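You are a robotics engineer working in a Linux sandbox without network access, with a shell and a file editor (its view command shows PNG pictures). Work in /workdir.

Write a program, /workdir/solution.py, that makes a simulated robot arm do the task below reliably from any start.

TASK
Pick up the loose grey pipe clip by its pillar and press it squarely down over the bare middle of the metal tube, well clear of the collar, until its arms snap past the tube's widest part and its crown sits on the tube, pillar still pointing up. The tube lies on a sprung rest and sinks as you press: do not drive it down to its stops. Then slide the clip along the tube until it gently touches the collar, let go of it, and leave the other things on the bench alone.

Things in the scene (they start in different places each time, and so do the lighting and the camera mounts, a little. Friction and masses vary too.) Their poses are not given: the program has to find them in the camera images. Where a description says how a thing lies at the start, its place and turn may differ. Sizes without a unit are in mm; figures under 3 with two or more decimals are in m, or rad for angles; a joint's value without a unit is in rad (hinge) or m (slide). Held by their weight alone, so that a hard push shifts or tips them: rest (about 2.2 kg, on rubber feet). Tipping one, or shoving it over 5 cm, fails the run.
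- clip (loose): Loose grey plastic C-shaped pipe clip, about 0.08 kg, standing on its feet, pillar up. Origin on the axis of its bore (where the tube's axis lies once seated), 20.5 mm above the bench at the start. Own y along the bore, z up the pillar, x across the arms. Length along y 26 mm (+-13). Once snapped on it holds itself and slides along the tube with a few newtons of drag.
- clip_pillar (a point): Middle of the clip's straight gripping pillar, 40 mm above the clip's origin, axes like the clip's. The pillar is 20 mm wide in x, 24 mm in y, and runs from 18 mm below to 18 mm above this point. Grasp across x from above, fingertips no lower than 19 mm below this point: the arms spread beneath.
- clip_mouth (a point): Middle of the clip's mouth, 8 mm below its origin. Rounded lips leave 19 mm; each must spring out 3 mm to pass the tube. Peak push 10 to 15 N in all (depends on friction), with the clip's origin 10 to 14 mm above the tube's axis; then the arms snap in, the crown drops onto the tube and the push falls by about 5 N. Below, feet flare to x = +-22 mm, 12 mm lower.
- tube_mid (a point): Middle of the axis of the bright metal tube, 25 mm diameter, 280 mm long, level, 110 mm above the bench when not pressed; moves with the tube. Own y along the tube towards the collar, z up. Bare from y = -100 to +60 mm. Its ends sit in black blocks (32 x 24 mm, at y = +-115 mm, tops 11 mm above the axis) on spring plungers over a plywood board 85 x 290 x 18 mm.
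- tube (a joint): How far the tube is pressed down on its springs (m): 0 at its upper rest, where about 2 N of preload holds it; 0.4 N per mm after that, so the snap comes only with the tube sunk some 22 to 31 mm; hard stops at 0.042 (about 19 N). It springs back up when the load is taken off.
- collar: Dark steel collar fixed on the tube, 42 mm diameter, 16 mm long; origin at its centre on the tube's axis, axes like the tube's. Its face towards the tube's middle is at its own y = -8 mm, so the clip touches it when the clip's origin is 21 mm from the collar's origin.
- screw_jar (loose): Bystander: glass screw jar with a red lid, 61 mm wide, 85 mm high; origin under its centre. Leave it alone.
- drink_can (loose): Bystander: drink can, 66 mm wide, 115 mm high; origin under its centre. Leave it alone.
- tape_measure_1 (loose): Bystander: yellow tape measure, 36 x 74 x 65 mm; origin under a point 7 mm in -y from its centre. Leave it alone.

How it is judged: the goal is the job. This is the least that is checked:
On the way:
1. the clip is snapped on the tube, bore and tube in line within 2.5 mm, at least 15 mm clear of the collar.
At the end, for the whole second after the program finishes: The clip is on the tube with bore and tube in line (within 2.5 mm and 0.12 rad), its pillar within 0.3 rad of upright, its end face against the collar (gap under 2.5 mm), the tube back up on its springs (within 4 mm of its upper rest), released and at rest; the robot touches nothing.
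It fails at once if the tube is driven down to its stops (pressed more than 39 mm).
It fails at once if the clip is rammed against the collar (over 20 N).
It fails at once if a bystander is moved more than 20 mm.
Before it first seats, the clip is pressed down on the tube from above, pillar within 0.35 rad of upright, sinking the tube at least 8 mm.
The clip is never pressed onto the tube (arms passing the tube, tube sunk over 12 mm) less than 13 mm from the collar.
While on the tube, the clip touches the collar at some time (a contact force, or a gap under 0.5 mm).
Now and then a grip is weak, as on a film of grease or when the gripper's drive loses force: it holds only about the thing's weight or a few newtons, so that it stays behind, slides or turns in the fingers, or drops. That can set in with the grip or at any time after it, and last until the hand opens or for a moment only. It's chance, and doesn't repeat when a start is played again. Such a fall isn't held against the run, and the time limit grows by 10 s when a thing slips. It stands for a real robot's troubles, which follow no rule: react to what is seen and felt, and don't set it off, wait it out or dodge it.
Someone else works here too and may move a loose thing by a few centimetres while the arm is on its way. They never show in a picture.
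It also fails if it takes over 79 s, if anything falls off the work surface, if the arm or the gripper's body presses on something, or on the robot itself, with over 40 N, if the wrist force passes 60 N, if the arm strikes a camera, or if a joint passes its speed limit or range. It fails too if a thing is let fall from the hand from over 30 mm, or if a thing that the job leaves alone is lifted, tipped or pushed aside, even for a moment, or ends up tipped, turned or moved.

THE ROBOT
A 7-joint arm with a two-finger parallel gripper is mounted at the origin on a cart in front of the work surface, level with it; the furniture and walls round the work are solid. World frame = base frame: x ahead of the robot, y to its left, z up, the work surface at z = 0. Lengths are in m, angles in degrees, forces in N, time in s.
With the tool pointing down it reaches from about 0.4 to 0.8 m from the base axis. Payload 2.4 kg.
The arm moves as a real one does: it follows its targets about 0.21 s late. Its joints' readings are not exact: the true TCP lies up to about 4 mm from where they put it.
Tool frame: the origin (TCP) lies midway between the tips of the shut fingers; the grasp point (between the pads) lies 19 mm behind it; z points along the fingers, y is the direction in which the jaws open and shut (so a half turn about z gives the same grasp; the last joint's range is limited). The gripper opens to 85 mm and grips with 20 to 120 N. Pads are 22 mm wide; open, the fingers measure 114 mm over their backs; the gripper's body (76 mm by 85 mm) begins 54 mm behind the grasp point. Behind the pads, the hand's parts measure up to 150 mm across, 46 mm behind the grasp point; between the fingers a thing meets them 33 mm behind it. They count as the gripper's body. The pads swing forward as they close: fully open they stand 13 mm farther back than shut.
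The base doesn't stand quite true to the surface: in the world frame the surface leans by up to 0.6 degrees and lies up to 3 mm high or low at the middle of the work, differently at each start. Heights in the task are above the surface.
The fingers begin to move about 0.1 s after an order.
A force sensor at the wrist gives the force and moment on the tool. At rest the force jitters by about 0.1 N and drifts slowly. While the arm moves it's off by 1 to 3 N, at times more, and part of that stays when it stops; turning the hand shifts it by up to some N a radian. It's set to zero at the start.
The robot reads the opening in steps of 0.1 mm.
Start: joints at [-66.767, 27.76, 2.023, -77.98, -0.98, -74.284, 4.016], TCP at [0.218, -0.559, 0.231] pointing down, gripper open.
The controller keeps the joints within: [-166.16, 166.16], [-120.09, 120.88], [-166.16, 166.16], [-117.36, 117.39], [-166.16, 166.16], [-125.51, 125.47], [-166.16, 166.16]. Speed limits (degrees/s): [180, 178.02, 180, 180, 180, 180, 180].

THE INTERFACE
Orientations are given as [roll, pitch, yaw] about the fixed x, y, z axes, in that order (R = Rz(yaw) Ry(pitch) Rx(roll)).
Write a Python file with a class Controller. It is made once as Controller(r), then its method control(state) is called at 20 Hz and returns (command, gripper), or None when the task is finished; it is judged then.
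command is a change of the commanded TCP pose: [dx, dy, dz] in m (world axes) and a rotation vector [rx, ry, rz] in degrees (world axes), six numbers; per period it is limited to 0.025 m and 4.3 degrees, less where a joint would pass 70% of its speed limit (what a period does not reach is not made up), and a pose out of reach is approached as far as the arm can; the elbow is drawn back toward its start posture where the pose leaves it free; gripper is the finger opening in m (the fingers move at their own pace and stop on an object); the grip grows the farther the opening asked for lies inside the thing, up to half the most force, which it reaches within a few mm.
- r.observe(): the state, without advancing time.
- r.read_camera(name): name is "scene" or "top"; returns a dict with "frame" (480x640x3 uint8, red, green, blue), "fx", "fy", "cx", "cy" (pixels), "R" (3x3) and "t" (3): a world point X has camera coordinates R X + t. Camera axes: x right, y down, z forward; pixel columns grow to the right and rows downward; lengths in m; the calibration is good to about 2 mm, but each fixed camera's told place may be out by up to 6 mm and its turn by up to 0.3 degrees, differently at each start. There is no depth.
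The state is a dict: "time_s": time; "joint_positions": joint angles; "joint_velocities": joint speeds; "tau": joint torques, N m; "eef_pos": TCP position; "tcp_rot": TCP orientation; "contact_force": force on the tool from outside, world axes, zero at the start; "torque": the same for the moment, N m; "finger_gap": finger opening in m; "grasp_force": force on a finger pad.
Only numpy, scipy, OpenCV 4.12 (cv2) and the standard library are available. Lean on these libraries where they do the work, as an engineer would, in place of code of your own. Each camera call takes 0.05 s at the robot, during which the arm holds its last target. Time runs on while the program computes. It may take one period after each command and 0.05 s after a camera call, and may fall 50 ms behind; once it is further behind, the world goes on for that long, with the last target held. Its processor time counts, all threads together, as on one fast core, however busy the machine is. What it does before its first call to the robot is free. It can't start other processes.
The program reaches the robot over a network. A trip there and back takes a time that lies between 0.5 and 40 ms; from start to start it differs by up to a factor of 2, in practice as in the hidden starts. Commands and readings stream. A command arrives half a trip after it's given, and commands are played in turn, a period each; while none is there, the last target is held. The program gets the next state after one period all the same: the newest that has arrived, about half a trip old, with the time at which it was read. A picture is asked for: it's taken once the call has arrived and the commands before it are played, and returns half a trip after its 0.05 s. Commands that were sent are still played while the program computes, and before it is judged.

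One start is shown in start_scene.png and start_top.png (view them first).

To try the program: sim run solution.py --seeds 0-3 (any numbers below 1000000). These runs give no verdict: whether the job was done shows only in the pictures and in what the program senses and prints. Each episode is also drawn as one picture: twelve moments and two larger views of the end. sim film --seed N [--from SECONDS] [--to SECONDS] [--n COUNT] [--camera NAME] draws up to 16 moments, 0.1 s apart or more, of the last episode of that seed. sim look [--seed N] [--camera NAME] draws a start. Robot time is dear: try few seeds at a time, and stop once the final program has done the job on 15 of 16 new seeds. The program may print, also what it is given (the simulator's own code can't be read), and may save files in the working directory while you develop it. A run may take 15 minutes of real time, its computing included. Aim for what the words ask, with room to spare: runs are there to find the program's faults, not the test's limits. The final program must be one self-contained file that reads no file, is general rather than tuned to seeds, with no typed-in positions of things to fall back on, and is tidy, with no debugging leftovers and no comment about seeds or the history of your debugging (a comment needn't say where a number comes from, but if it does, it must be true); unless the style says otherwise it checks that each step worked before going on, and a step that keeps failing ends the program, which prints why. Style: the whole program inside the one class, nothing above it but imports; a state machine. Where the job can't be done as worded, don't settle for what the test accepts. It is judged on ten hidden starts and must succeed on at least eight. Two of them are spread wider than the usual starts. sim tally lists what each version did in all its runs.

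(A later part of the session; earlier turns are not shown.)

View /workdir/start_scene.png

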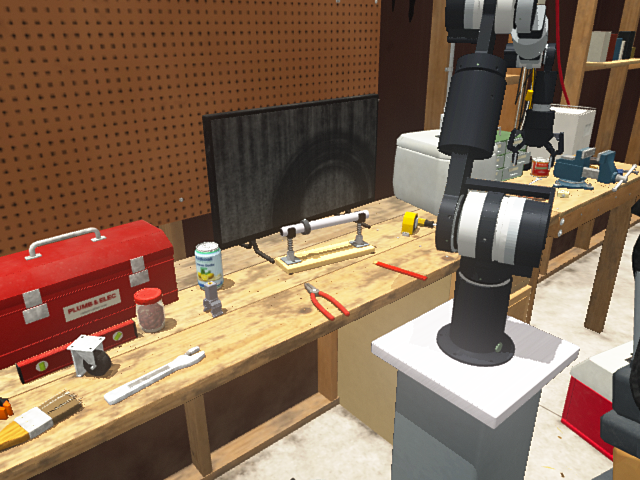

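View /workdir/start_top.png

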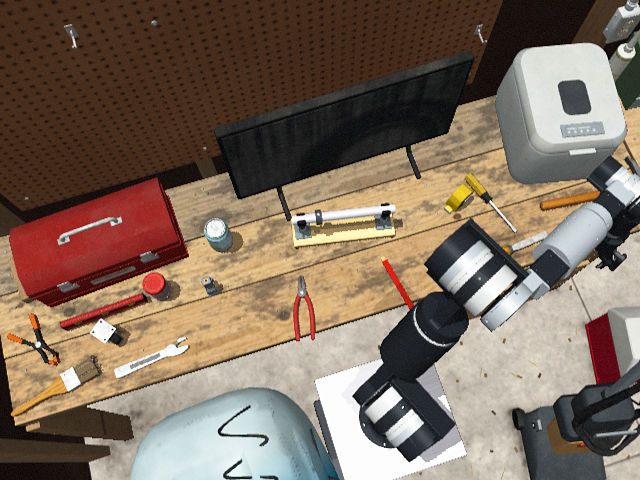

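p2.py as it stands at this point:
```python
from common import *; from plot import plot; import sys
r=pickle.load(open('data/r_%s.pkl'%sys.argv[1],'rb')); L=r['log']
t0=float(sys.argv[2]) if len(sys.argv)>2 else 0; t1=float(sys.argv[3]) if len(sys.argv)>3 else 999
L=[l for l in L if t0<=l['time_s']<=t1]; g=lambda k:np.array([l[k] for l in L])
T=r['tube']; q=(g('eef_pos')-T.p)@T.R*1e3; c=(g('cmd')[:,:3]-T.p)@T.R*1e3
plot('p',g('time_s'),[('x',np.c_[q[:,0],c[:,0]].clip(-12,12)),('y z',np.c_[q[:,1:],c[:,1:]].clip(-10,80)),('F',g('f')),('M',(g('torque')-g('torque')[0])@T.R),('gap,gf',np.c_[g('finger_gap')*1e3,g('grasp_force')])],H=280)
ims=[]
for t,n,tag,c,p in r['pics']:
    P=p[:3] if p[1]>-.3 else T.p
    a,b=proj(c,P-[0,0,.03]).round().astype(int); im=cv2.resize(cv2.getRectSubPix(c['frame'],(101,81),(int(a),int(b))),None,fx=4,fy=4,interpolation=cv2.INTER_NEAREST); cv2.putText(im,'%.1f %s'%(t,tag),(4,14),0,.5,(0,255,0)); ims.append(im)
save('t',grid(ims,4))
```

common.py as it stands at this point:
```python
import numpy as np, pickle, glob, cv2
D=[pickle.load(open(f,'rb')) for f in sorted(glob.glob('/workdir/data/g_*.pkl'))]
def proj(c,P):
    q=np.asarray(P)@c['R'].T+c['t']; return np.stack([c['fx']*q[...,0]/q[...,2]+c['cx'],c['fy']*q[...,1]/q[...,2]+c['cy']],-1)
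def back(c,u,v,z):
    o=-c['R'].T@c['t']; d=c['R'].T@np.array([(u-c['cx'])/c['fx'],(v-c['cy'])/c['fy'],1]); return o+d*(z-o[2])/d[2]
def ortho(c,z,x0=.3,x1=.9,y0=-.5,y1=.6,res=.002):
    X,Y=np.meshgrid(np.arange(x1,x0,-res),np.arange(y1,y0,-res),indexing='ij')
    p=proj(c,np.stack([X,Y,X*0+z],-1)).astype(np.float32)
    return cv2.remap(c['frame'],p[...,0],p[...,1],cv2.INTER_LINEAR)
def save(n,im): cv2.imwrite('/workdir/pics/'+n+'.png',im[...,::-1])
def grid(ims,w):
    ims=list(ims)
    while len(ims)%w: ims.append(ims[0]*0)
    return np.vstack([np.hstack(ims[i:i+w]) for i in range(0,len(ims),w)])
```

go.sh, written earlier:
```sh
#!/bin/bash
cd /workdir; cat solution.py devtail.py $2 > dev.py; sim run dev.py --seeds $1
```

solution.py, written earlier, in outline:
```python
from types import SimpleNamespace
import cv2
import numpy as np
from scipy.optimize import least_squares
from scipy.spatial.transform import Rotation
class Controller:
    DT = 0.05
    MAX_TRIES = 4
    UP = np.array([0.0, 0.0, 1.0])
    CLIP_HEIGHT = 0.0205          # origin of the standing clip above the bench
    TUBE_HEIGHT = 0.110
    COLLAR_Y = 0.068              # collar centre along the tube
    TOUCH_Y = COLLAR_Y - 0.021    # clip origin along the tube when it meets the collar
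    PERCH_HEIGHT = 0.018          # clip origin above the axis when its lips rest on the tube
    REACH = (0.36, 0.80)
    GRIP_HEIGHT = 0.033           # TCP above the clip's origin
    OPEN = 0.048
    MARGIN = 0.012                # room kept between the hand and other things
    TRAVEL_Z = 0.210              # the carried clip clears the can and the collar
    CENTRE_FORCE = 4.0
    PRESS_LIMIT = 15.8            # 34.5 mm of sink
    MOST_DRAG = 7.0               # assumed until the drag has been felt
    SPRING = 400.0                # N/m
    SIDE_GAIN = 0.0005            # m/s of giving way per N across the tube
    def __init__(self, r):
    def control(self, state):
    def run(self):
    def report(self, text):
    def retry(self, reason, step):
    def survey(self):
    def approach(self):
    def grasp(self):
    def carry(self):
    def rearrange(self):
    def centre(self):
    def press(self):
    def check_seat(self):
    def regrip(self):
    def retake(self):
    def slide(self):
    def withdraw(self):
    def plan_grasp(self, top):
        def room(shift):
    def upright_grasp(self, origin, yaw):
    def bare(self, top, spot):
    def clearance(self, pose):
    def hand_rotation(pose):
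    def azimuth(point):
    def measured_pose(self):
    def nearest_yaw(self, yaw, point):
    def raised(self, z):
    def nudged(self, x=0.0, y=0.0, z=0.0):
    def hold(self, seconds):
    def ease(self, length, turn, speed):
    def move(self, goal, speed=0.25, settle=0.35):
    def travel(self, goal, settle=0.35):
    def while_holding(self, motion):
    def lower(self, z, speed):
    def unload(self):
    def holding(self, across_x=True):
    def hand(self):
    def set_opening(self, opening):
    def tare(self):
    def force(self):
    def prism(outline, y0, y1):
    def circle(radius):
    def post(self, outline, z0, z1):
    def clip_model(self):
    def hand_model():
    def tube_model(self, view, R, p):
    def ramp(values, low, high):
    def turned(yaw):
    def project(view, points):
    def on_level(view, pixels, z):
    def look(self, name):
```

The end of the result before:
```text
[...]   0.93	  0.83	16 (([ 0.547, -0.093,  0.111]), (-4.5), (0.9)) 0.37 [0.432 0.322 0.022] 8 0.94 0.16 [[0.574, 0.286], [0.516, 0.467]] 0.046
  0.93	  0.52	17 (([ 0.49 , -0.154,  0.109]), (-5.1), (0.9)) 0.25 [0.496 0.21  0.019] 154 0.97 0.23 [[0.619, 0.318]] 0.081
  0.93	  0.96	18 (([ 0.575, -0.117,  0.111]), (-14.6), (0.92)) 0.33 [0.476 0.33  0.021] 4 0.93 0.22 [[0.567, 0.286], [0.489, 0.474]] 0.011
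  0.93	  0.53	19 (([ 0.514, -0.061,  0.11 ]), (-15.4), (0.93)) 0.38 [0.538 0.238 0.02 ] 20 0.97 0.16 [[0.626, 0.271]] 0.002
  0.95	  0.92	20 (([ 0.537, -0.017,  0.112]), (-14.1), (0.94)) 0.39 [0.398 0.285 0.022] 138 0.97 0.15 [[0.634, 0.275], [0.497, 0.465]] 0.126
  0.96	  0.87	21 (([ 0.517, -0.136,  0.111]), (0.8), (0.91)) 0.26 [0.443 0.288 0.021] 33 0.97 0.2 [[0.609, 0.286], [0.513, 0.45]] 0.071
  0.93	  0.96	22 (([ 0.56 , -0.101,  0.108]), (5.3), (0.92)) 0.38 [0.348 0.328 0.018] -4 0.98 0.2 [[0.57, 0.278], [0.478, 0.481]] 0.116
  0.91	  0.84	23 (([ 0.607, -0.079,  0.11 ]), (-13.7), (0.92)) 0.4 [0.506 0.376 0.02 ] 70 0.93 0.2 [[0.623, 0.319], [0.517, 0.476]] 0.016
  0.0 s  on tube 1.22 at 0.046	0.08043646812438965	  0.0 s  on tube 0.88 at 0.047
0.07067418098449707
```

```bash
cd /workdir; sed -i '/self.report(f"obstacle/d' solution.py; cat >> devtail.py <<'E'
    def withdraw(s):
        if s.touched: print('   touch at',(s.hand()*1e3).round(1),'drag',s.drag)
        return (yield from super().withdraw())
E
cat > fmt.py <<'E'
import sys,re
out=''
for l in sys.stdin:
    l=l.strip()
    if 'drawn' in l or l=='printed:': continue
    l=re.sub(r'(\d\.\d{3})\d{2,}',r'\1',l); l=re.sub(r'peaks \(.*\): ','',l); l=re.sub(r' s  ',' ',l)
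    out+=('\n\n' if l.startswith('seed') else ' | ')+l
print(out)
E
time ./go.sh 2-13 | python3 fmt.py
```

```text


seed 2: ran (62.89 s, 0.82 s of it while the program computed) | {'wrist_N': 12.61, 'joint_speed': 0.32}; upsets: ['clip was moved 19 mm at 4.1 s'] | 0.0 survey | 0.0 clearance 0.015 [0.460 0.344  0.019] 0.942 | 0.0 approach | 5.5 0.803 0.847 [ 0. -1.] [1. 3.] | 5.5 the clip has been moved | 5.5 withdraw | 10.5 survey | 10.6 clearance 0.001 [0.476 0.335 0.019] 0.923 | 10.6 approach | 15.6 0.813 0.819 [1. 3.] [1. 3.] | 15.6 grasp | 19.1 rearrange | 22.3 the clip had to be stood somewhere else | 22.3 withdraw | 28.0 survey | 28.0 clearance 0.033 [0.438   0.358 0.019] 0.955 | 28.0 approach | 33.7 0.870 0.871 [0. 2.] [0. 2.] | 33.7 grasp | 37.2 carry | 40.7 centre | 44.5 press | 48.3 snap at 13.6 N | 48.3 check_seat | 50.0 slide | 57.7 withdraw | touch at [ 0.2 46.4 28.4] drag 3.926 | 61.3 survey | 61.4 on tube 0.88 at 0.046 | 61.4 done: the clip is on the tube, against the collar | key 0.1598

seed 3: ran (44.54 s, 0.62 s of it while the program computed) | {'wrist_N': 12.42, 'joint_speed': 0.22}; upsets: ['clip was moved 25 mm at 3.6 s'] | 0.0 survey | 0.0 clearance 0.050 [0.374 0.354  0.019 ] 0.969 | 0.0 approach | 5.7 0.964 0.955 [-7.  6.] [-1.  0.] | 5.7 the clip has been moved | 5.7 withdraw | 10.7 survey | 10.7 clearance 0.056 [0.362 0.376 0.019] 0.963 | 10.7 approach | 15.6 0.943 0.949 [-2.  1.] [-1.  0.] | 15.6 grasp | 19.2 carry | 22.6 centre | 26.0 press | 29.5 snap at 13.4 N | 29.5 check_seat | 31.2 slide | 39.3 withdraw | touch at [ 0.  48.1 30.4] drag 3.750 | 43.0 survey | 43.0 on tube 1.19 at 0.047 | 43.0 done: the clip is on the tube, against the collar | key 0.1462

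seed 4: ran (36.83 s, 0.41 s of it while the program computed) | {'wrist_N': 11.56, 'joint_speed': 0.26} | 0.0 survey | 0.0 clearance 0.046 [0.453 0.340 0.021] 0.975 | 0.0 approach | 5.4 0.979 0.989 [-1. -1.] [-1. -1.] | 5.4 grasp | 8.9 carry | 12.2 centre | 18.9 press | 22.2 snap at 13.1 N | 22.2 check_seat | 23.7 slide | 31.4 withdraw | touch at [ 6.9 46.4 30.3] drag 3.400 | 35.3 survey | 35.4 on tube 0.97 at 0.046 | 35.4 done: the clip is on the tube, against the collar | key 0.1627

seed 5: ran (35.03 s, 0.4 s of it while the program computed) | {'wrist_N': 13.65, 'joint_speed': 0.21} | 0.0 survey | 0.0 clearance 0.093 [0.399 0.315 0.021] 0.967 | 0.0 approach | 5.5 0.950 0.957 [-1. -1.] [-1. -1.] | 5.5 grasp | 9.0 carry | 12.0 centre | 15.6 press | 19.9 snap at 14.5 N | 19.9 check_seat | 21.7 slide | 29.1 withdraw | touch at [ 0.5 45.1 28.4] drag 4.297 | 33.5 survey | 33.6 on tube 0.98 at 0.046 | 33.6 done: the clip is on the tube, against the collar | key 0.1524

seed 6: ran (55.28 s, 0.59 s of it while the program computed) | {'wrist_N': 13.67, 'joint_speed': 0.25} | 0.0 survey | 0.0 clearance 0.011 [0.485 0.334 0.021 ] 0.933 | 0.0 approach | 5.4 0.856 0.854 [-1. -1.] [-1. -1.] | 5.4 grasp | 8.9 rearrange | 13.2 the clip had to be stood somewhere else | 13.2 withdraw | 18.5 survey | 18.6 clearance 0.035 [0.446 0.309  0.021] 0.971 | 18.6 approach | 24.1 0.983 0.983 [-1. -1.] [-1. -1.] | 24.1 grasp | 27.6 carry | 30.8 centre | 35.7 press | 40.1 snap at 14.6 N | 40.1 check_seat | 42.0 slide | 49.8 withdraw | touch at [-4.7 47.2 32. ] drag 4.239 | 53.7 survey | 53.8 on tube 1.03 at 0.047 | 53.8 done: the clip is on the tube, against the collar | key 0.1184

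seed 7: ran (35.84 s, 0.53 s of it while the program computed) | {'wrist_N': 12.05, 'joint_speed': 0.24} | 0.0 survey | 0.0 clearance 0.061 [0.439 0.350 0.020] 0.937 | 0.0 approach | 5.6 0.899 0.897 [1. 1.] [1. 1.] | 5.6 grasp | 9.1 carry | 12.3 centre | 15.8 press | 19.2 no snap within the tube's travel | 19.2 regrip | 22.2 check_seat | 22.4 slide | 30.3 withdraw | touch at [ 0.1 46.8 41.5] drag 3.683 | 34.4 survey | 34.4 on tube 1.04 at 0.047 | 34.4 done: the clip is on the tube, against the collar | key 0.1668

seed 8: ran (43.5 s, 0.63 s of it while the program computed) | {'wrist_N': 11.47, 'joint_speed': 0.21}; upsets: ['clip was moved 16 mm at 4.9 s'] | 0.0 survey | 0.0 clearance 0.041 [0.416 0.338 0.021] 0.968 | 0.0 approach | 5.7 0.914 0.971 [-7. -1.] [-1. -1.] | 5.7 the clip has been moved | 5.7 withdraw | 10.6 survey | 10.6 clearance 0.030 [0.425 0.351 0.021] 0.968 | 10.6 approach | 15.6 0.950 0.960 [-1. -1.] [-1. -1.] | 15.6 grasp | 19.1 carry | 22.1 centre | 25.5 press | 28.5 snap at 12.2 N | 28.5 check_seat | 30.1 slide | 37.6 withdraw | touch at [ 0.1 45.7 30.4] drag 3.150 | 42.0 survey | 42.0 on tube 1.11 at 0.046 | 42.0 done: the clip is on the tube, against the collar | key 0.1614

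seed 9: ran (45.0 s, 0.63 s of it while the program computed) | {'wrist_N': 13.11, 'joint_speed': 0.59}; upsets: ['clip was moved 22 mm at 4.5 s'] | 0.0 survey | 0.0 clearance 0.011 [0.517 0.306 0.019] 0.920 | 0.0 approach | 5.4 0.702 0.831 [7. 3.] [1. 2.] | 5.4 the clip has been moved | 5.4 withdraw | 10.4 survey | 10.4 clearance 0.030 [0.497 0.296 0.019] 0.937 | 10.4 approach | 15.3 0.896 0.896 [1. 2.] [1. 2.] | 15.3 grasp | 18.8 carry | 22.2 centre | 26.0 press | 30.0 snap at 14.1 N | 30.0 check_seat | 31.7 slide | 39.9 withdraw | touch at [-0.8 48.5 24.7] drag 4.105 | 43.5 survey | 43.5 on tube 0.86 at 0.046 | 43.5 done: the clip is on the tube, against the collar | key 0.1387

seed 10: ran (38.46 s, 0.51 s of it while the program computed) | {'wrist_N': 12.87, 'joint_speed': 0.46} | 0.0 survey | 0.0 clearance 0.077 [0.366 0.398 0.021] 0.971 | 0.0 approach | 5.9 0.970 0.974 [ 0. -1.] [ 0. -1.] | 5.9 grasp | 9.5 carry | 13.1 centre | 20.1 press | 23.9 snap at 13.9 N | 23.9 check_seat | 25.7 slide | 33.1 withdraw | touch at [ 3.9 45.  28.1] drag 4.188 | 37.0 survey | 37.0 on tube 1.04 at 0.046 | 37.0 done: the clip is on the tube, against the collar | key 0.1605

seed 11: ran (35.08 s, 0.5 s of it while the program computed) | {'wrist_N': 11.8, 'joint_speed': 0.22} | 0.0 survey | 0.0 clearance 0.034 [0.533 0.286 0.019] 0.971 | 0.0 approach | 5.3 0.981 0.977 [-1.  1.] [-1.  1.] | 5.3 grasp | 8.8 carry | 12.0 centre | 17.8 press | 21.0 snap at 12.5 N | 21.0 check_seat | 22.7 slide | 29.9 withdraw | touch at [10.5 44.7 31.9] drag 3.323 | 33.6 survey | 33.6 on tube 1.04 at 0.047 | 33.6 done: the clip is on the tube, against the collar | key 0.1400

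seed 12: ran (35.23 s, 0.49 s of it while the program computed) | {'wrist_N': 11.54, 'joint_speed': 0.28} | 0.0 survey | 0.0 clearance 0.061 [0.440  0.306 0.020] 0.975 | 0.0 approach | 5.5 0.964 0.970 [1. 0.] [1. 0.] | 5.5 grasp | 9.0 carry | 11.9 centre | 17.2 press | 20.3 snap at 12.9 N | 20.3 check_seat | 21.8 slide | 29.3 withdraw | touch at [ 1.9 45.7 31.6] drag 3.282 | 33.7 survey | 33.8 on tube 0.89 at 0.047 | 33.8 done: the clip is on the tube, against the collar | key 0.1310

seed 13: ran (49.55 s, 0.62 s of it while the program computed) | {'wrist_N': 12.05, 'joint_speed': 0.32}; upsets: ['clip was moved 32 mm at 3.8 s'] | 0.0 survey | 0.0 clearance 0.055 [0.438 0.411 0.020 ] 0.974 | 0.0 approach | 5.7 -0.002 0.985 [-2.  0.] [1. 0.] | 5.7 the clip has been moved | 5.7 withdraw | 11.2 survey | 11.3 clearance 0.086 [0.421  0.384 0.020] 0.975 | 11.3 approach | 16.3 0.985 0.985 [1. 0.] [1. 0.] | 16.3 grasp | 19.9 carry | 23.0 centre | 30.6 press | 34.0 snap at 13.2 N | 34.0 check_seat | 35.5 slide | 43.6 withdraw | touch at [-2.1 48.3 20.1] drag 3.533 | 48.0 survey | 48.1 on tube 0.94 at 0.046 | 48.1 done: the clip is on the tube, against the collar | key 0.1501 | 12 run

real	3m58.791s
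user	0m0.044s
sys	0m0.029s
```

```bash
cd /workdir; python3 p2.py 0.1668 11 31; cp pics/p.png pics/p7.png; python3 p2.py 0.1501 18 45;  python3 - <<'E'
import pickle,numpy as np
r=pickle.load(open('data/r_0.1668.pkl','rb'))
for l in r['log']:
    if 18.8<l['time_s']<19.6: print(round(l['time_s'],2),l['f'].round(1),l['torque'].round(2))
E
```

View /workdir/pics/p7.png

View /workdir/pics/p.png

```text
18.81 [-0.4 -0.2 12.9] [0.04 0.11 0.04]
18.86 [-0.5 -0.2 13.2] [0.05 0.1  0.02]
18.91 [-0.8 -0.5 13.1] [0.04 0.1  0.03]
18.96 [-0.5 -0.1 12.9] [0.04 0.09 0.02]
19.01 [-0.4 -0.5 12.9] [0.05 0.11 0.04]
19.06 [-0.5 -0.3 12.6] [0.03 0.11 0.04]
19.11 [-0.1 -0.4 12.7] [0.02 0.08 0.05]
19.16 [ 0.1 -0.5 11.7] [0.   0.05 0.05]
19.21 [-1.4 -3.  18.9] [-0.11  0.16  0.03]
19.26 [ 0.6 -0.5  7.8] [-0.01 -0.14  0.04]
19.31 [ 0.8 -0.4  7.9] [-0.03 -0.19  0.01]
19.36 [ 1.3 -0.1  8.1] [-0.05 -0.24  0.02]
19.41 [ 1.  -0.7  8.1] [-0.07 -0.21  0.02]
19.46 [ 0.9 -0.4  8. ] [-0.07 -0.2   0.03]
19.51 [1.4 0.3 8.1] [ 0.01 -0.33  0.03]
19.56 [2.4 0.4 8.2] [-0.01 -0.53  0.01]
```

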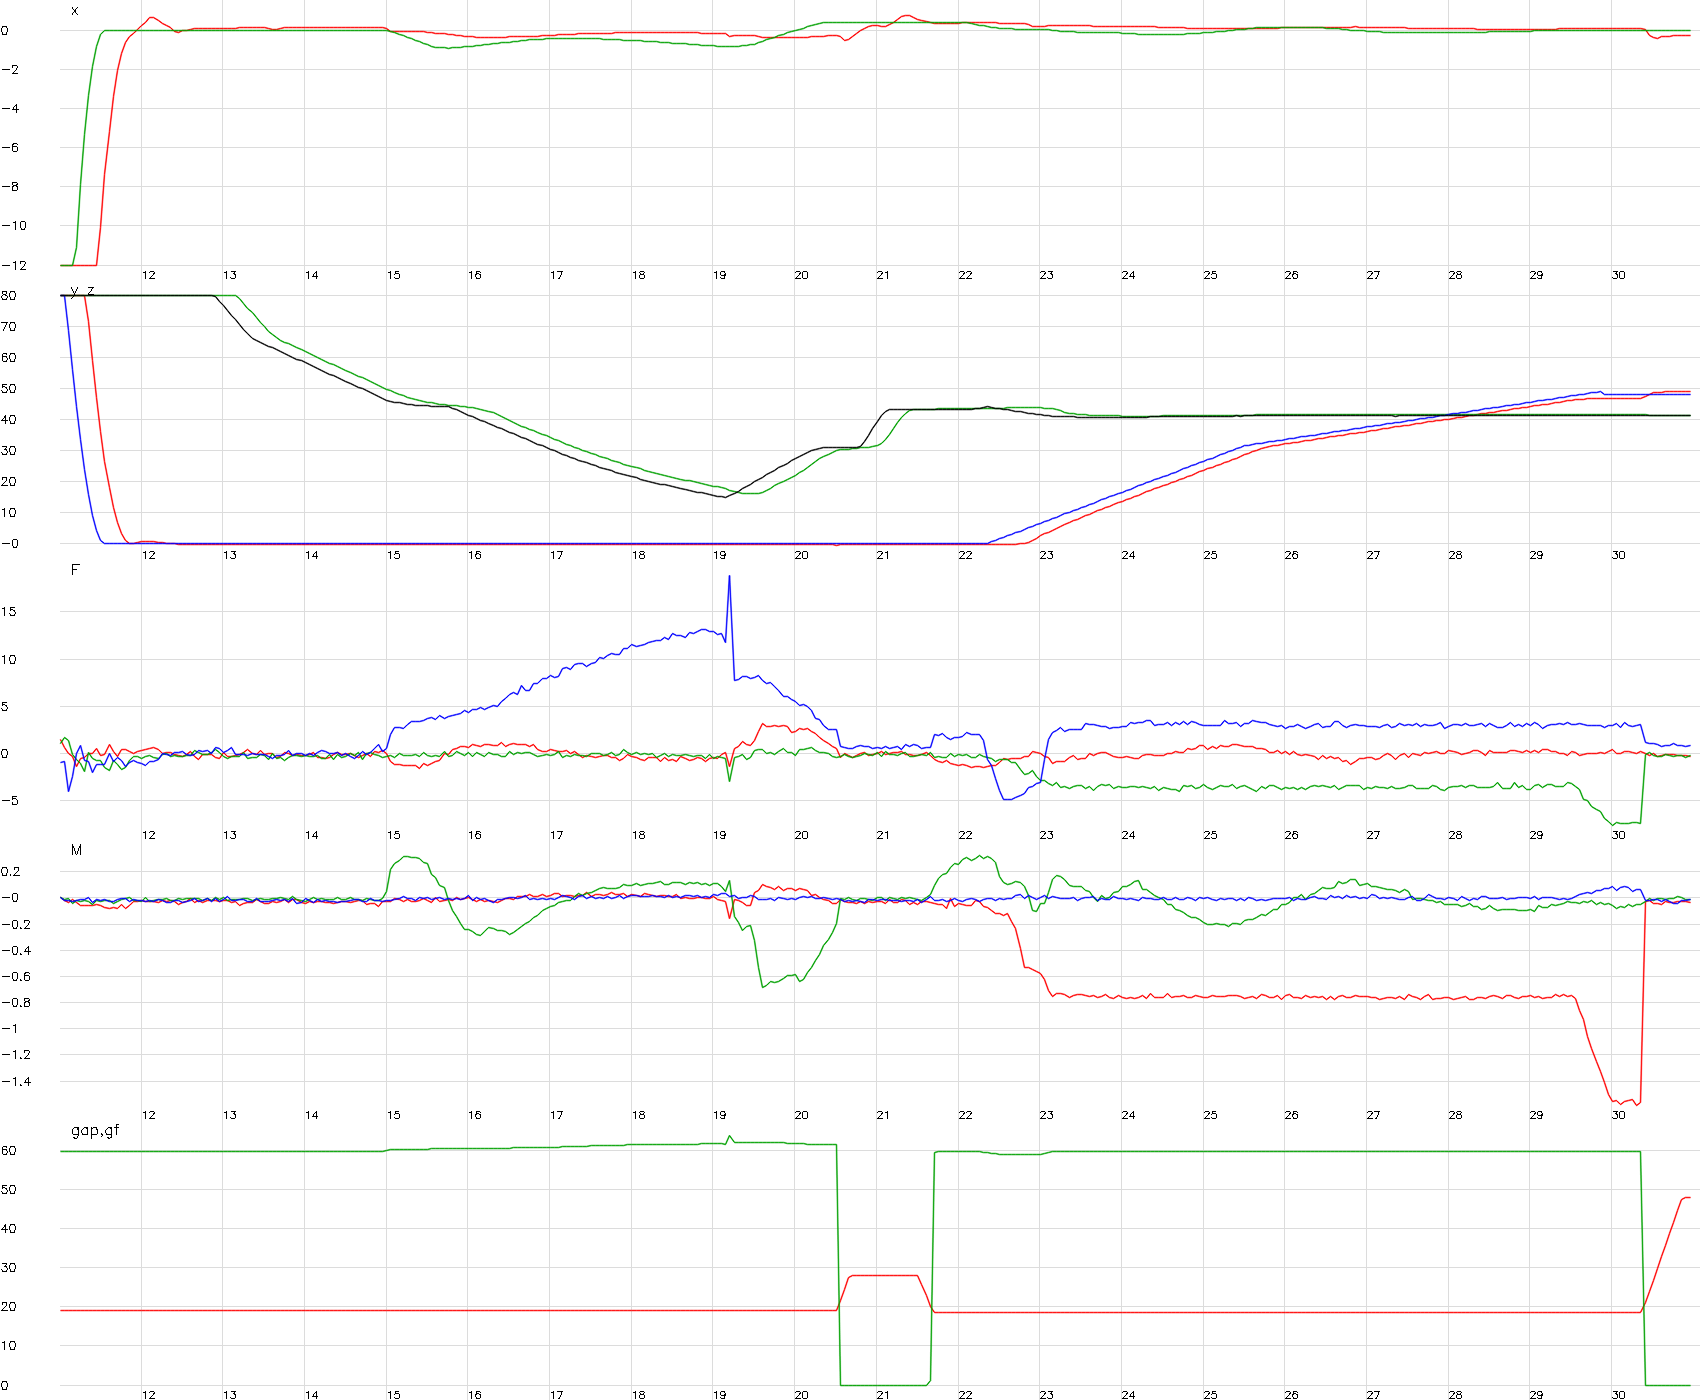

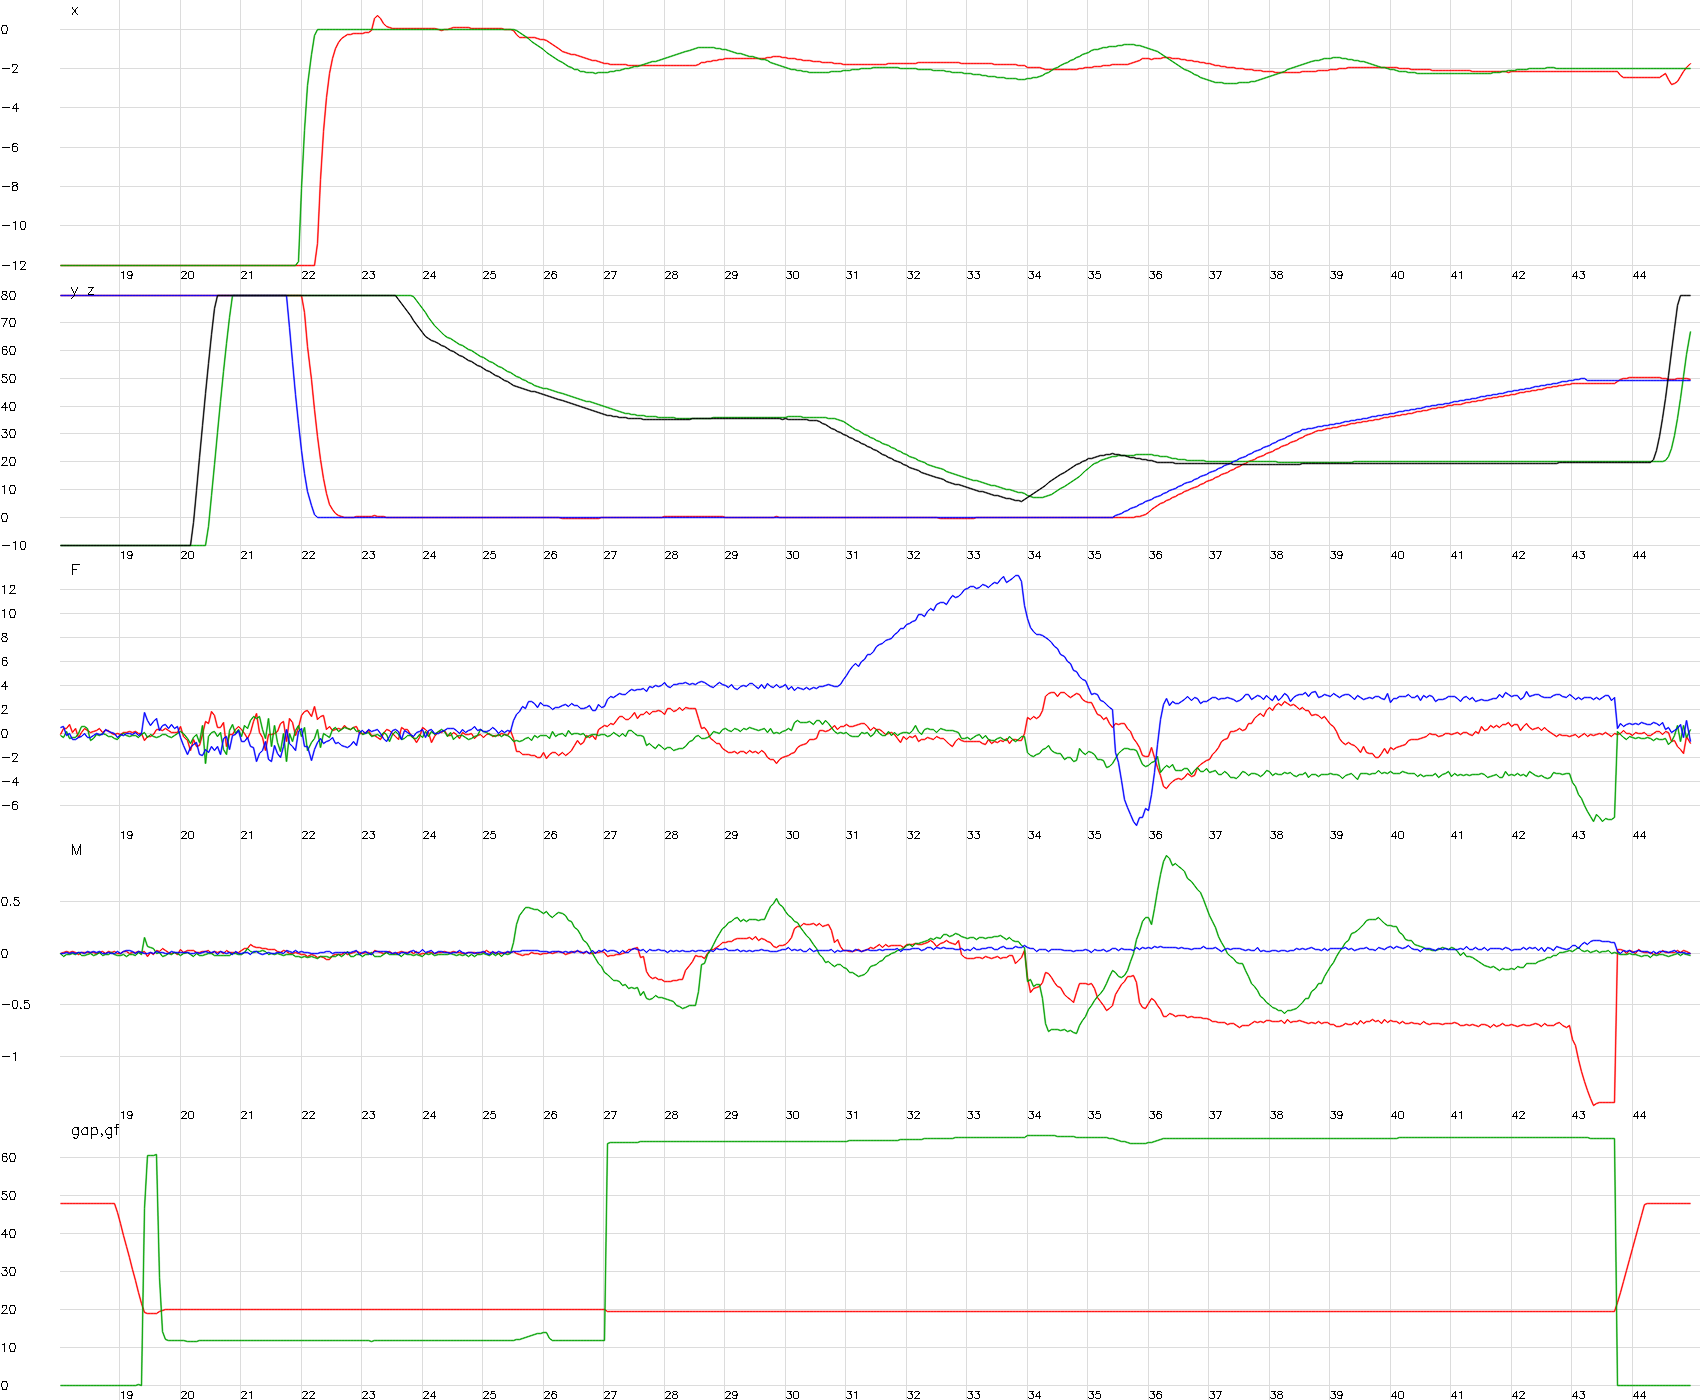

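```bash
cd /workdir; cat > st.py <<'E'
from common import *; import sys,os
from solution import Controller
C=Controller(None)
fs=sorted(glob.glob('data/r_*'),key=os.path.getmtime)[-int(sys.argv[1]):]
for f in fs:
    r=pickle.load(open(f,'rb')); L=r['log']; T=r['tube']; g=lambda k:np.array([l[k] for l in L])
    t=g('time_s'); q=(g('eef_pos')-T.p)@T.R*1e3; F=g('f'); tag=g('tag'); gf=g('grasp_force'); gap=g('finger_gap')
    on=np.isin(tag,['carry','centre','press','check_seat','slide','rearrange']); weak=on&(gf<45)
    i=np.nonzero(tag=='press')[0]; sl=np.nonzero(tag=='slide')[0]; con=np.isin(tag,['centre','press','check_seat','slide'])
    if not len(sl) or not len(i): print(f,'incomplete'); continue
    views=[C.prepare(p[3]) for p in r['pics'][:2]]
    e=[(C.on_level(v,px,.11)-T.p)@T.R*1e3 for v,px in zip(views,T.pixels)]
    Fm=np.median([F,np.roll(F,1,0),np.roll(F,2,0)],0)
    print(f[7:13],'zpress %.1f zslide %.1f x %.1f y %.1f | top %.1f %.1f scene %.1f %.1f | Fx %.1f pull %.1f Fy %.1f Fz %.1f minz %.1f'%(q[i[0],2],q[sl[-1],2],q[sl[-1],0],q[sl[-1],1],*e[0][:2],*e[1][:2],np.abs(Fm[con,0]).max(),Fm[con,2].min(),Fm[con,1].min(),Fm[con,2].max(),q[con,2].min()),'weak',(t[weak][[0,-1]].round(1),np.median(gf[weak]).round(1)) if weak.any() else '')
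E
python3 st.py 14
```

```text
0.1630 zpress 46.9 zslide 31.3 x 5.4 y 43.8 | top 0.2 0.2 scene 0.4 -1.1 | Fx 4.5 pull -0.8 Fy -8.1 Fz 13.9 minz 15.5 weak 
0.1603 zpress 45.0 zslide 29.6 x -0.5 y 48.5 | top 2.4 3.5 scene -6.1 -1.0 | Fx 4.2 pull -1.2 Fy -8.0 Fz 11.9 minz 19.0 weak 
0.1524 zpress 44.0 zslide 28.4 x 0.5 y 45.1 | top -4.0 -3.3 scene 11.5 -2.4 | Fx 3.7 pull -8.0 Fy -7.9 Fz 14.4 minz 12.4 weak 
0.1627 zpress 46.6 zslide 30.3 x 6.9 y 46.4 | top -4.1 -2.7 scene 15.9 -5.4 | Fx 5.7 pull -5.5 Fy -7.7 Fz 12.9 minz 18.8 weak 
0.1462 zpress 45.9 zslide 30.4 x 0.0 y 48.1 | top -3.6 -2.8 scene 3.6 1.4 | Fx 4.0 pull -6.6 Fy -7.8 Fz 13.3 minz 17.1 weak 
0.1598 zpress 44.1 zslide 28.4 x 0.2 y 46.3 | top 2.9 -0.5 scene -23.0 12.0 | Fx 5.6 pull -5.0 Fy -9.0 Fz 13.6 minz 14.4 weak 
0.1668 zpress 44.4 zslide 41.5 x 0.1 y 46.8 | top 2.8 2.9 scene -7.7 0.7 | Fx 1.4 pull -4.9 Fy -7.4 Fz 13.1 minz 17.6 weak 
0.1184 zpress 48.8 zslide 32.0 x -4.7 y 47.2 | top -3.4 -1.2 scene 12.1 -6.4 | Fx 5.0 pull -5.0 Fy -9.2 Fz 14.4 minz 16.0 weak (array([ 9.6, 27.9]), np.float64(26.3))
0.1614 zpress 46.1 zslide 30.4 x 0.1 y 45.7 | top -3.8 -0.1 scene 14.0 -11.4 | Fx 5.8 pull -6.4 Fy -6.6 Fz 12.1 minz 19.7 weak 
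0.1605 zpress 44.4 zslide 28.1 x 3.9 y 45.0 | top -0.1 1.1 scene 6.0 -4.3 | Fx 4.8 pull -6.5 Fy -8.9 Fz 13.9 minz 14.0 weak 
0.1400 zpress 47.9 zslide 31.9 x 10.5 y 44.7 | top -1.5 -3.1 scene -1.6 3.9 | Fx 5.3 pull -6.1 Fy -7.4 Fz 12.4 minz 20.5 weak 
0.1387 zpress 41.2 zslide 24.7 x -0.8 y 48.5 | top 3.2 1.0 scene -6.9 5.2 | Fx 4.1 pull -6.6 Fy -7.7 Fz 14.1 minz 9.7 weak (array([18.8, 25.5]), np.float64(7.8))
0.1310 zpress 47.5 zslide 31.6 x 1.9 y 45.7 | top -0.2 2.8 scene 10.6 -7.1 | Fx 4.7 pull -8.3 Fy -6.8 Fz 12.6 minz 20.3 weak 
0.1501 zpress 35.8 zslide 20.1 x -2.1 y 48.3 | top 2.0 3.8 scene 1.7 -4.6 | Fx 4.4 pull -7.4 Fy -7.1 Fz 13.2 minz 7.3 weak (array([19.9, 27. ]), np.float64(11.6))
```

```bash
cd /workdir; cat > k.py <<'E'
from common import *; import itertools
from scipy.spatial.transform import Rotation as Rot
L=sum([pickle.load(open(f,'rb'))['log'][::10] for f in glob.glob('data/r_*')],[])
q=np.array([l['joint_positions'] for l in L]); P=np.array([l['eef_pos'] for l in L]); R=Rot.from_euler('xyz',[l['tcp_rot'] for l in L],degrees=True)
res=[]
for sg in itertools.product((1,-1),repeat=6):
    s=np.r_[1,sg]; r=Rot.identity(len(q)); rs=[]
    for k,a in enumerate('zyzyzyz'): r=r*Rot.from_euler(a,s[k]*q[:,k],degrees=True); rs.append(r)
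    off=r.inv()*R; res.append(((off*off.mean().inv()).magnitude().std(),s,off.mean().as_euler('xyz',degrees=True),rs))
e,s,off,rs=min(res,key=lambda r:r[0]); print(e,s,off)
A=np.stack([np.tile([0,0,1.],(len(q),1))]+[rs[k].apply([0,0,1]) for k in(1,3,5)],-1).reshape(-1,4)
x=np.linalg.lstsq(A,P.ravel())[0]; print(x,np.abs(A@x-P.ravel()).max())
E
python3 k.py
```

```text
1.9535647767703446e-16 [ 1  1  1 -1  1 -1  1] [  0.           0.         179.96508774]
[3.55539625 0.45161067 0.39876427 3.61635154] 0.05691091417174149
```

```bash
cd /workdir; cat >> k.py <<'E'
cols=[np.tile([0,0,1.],(len(q),1))]; names=['h']
for k,axs in ((0,'xy'),(1,'z'),(2,'xy'),(3,'z'),(4,'xy'),(5,'z')):
    for a in axs: cols.append(rs[k].apply(np.eye(3)['xyz'.index(a)])); names.append(f'{k+1}{a}')
A=np.stack(cols,-1).reshape(-1,len(cols)); x=np.linalg.lstsq(A,P.ravel())[0]; print(dict(zip(names,x.round(4))),np.abs(A@x-P.ravel()).max())
E
python3 k.py | sed 's/np.float64//g'
```

```text
1.9535647767703446e-16 [ 1  1  1 -1  1 -1  1] [  0.           0.         179.96508774]
[3.55539625 0.45161067 0.39876427 3.61635154] 0.05691091417174149
{'h': (0.2676), '1x': (0.0), '1y': (0.0764), '2z': (0.4399), '3x': (-0.0), '3y': (-0.0644), '4z': (0.4066), '5x': (-0.0), '5y': (-0.0463), '6z': (0.3143)} 1.5543122344752192e-15
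```

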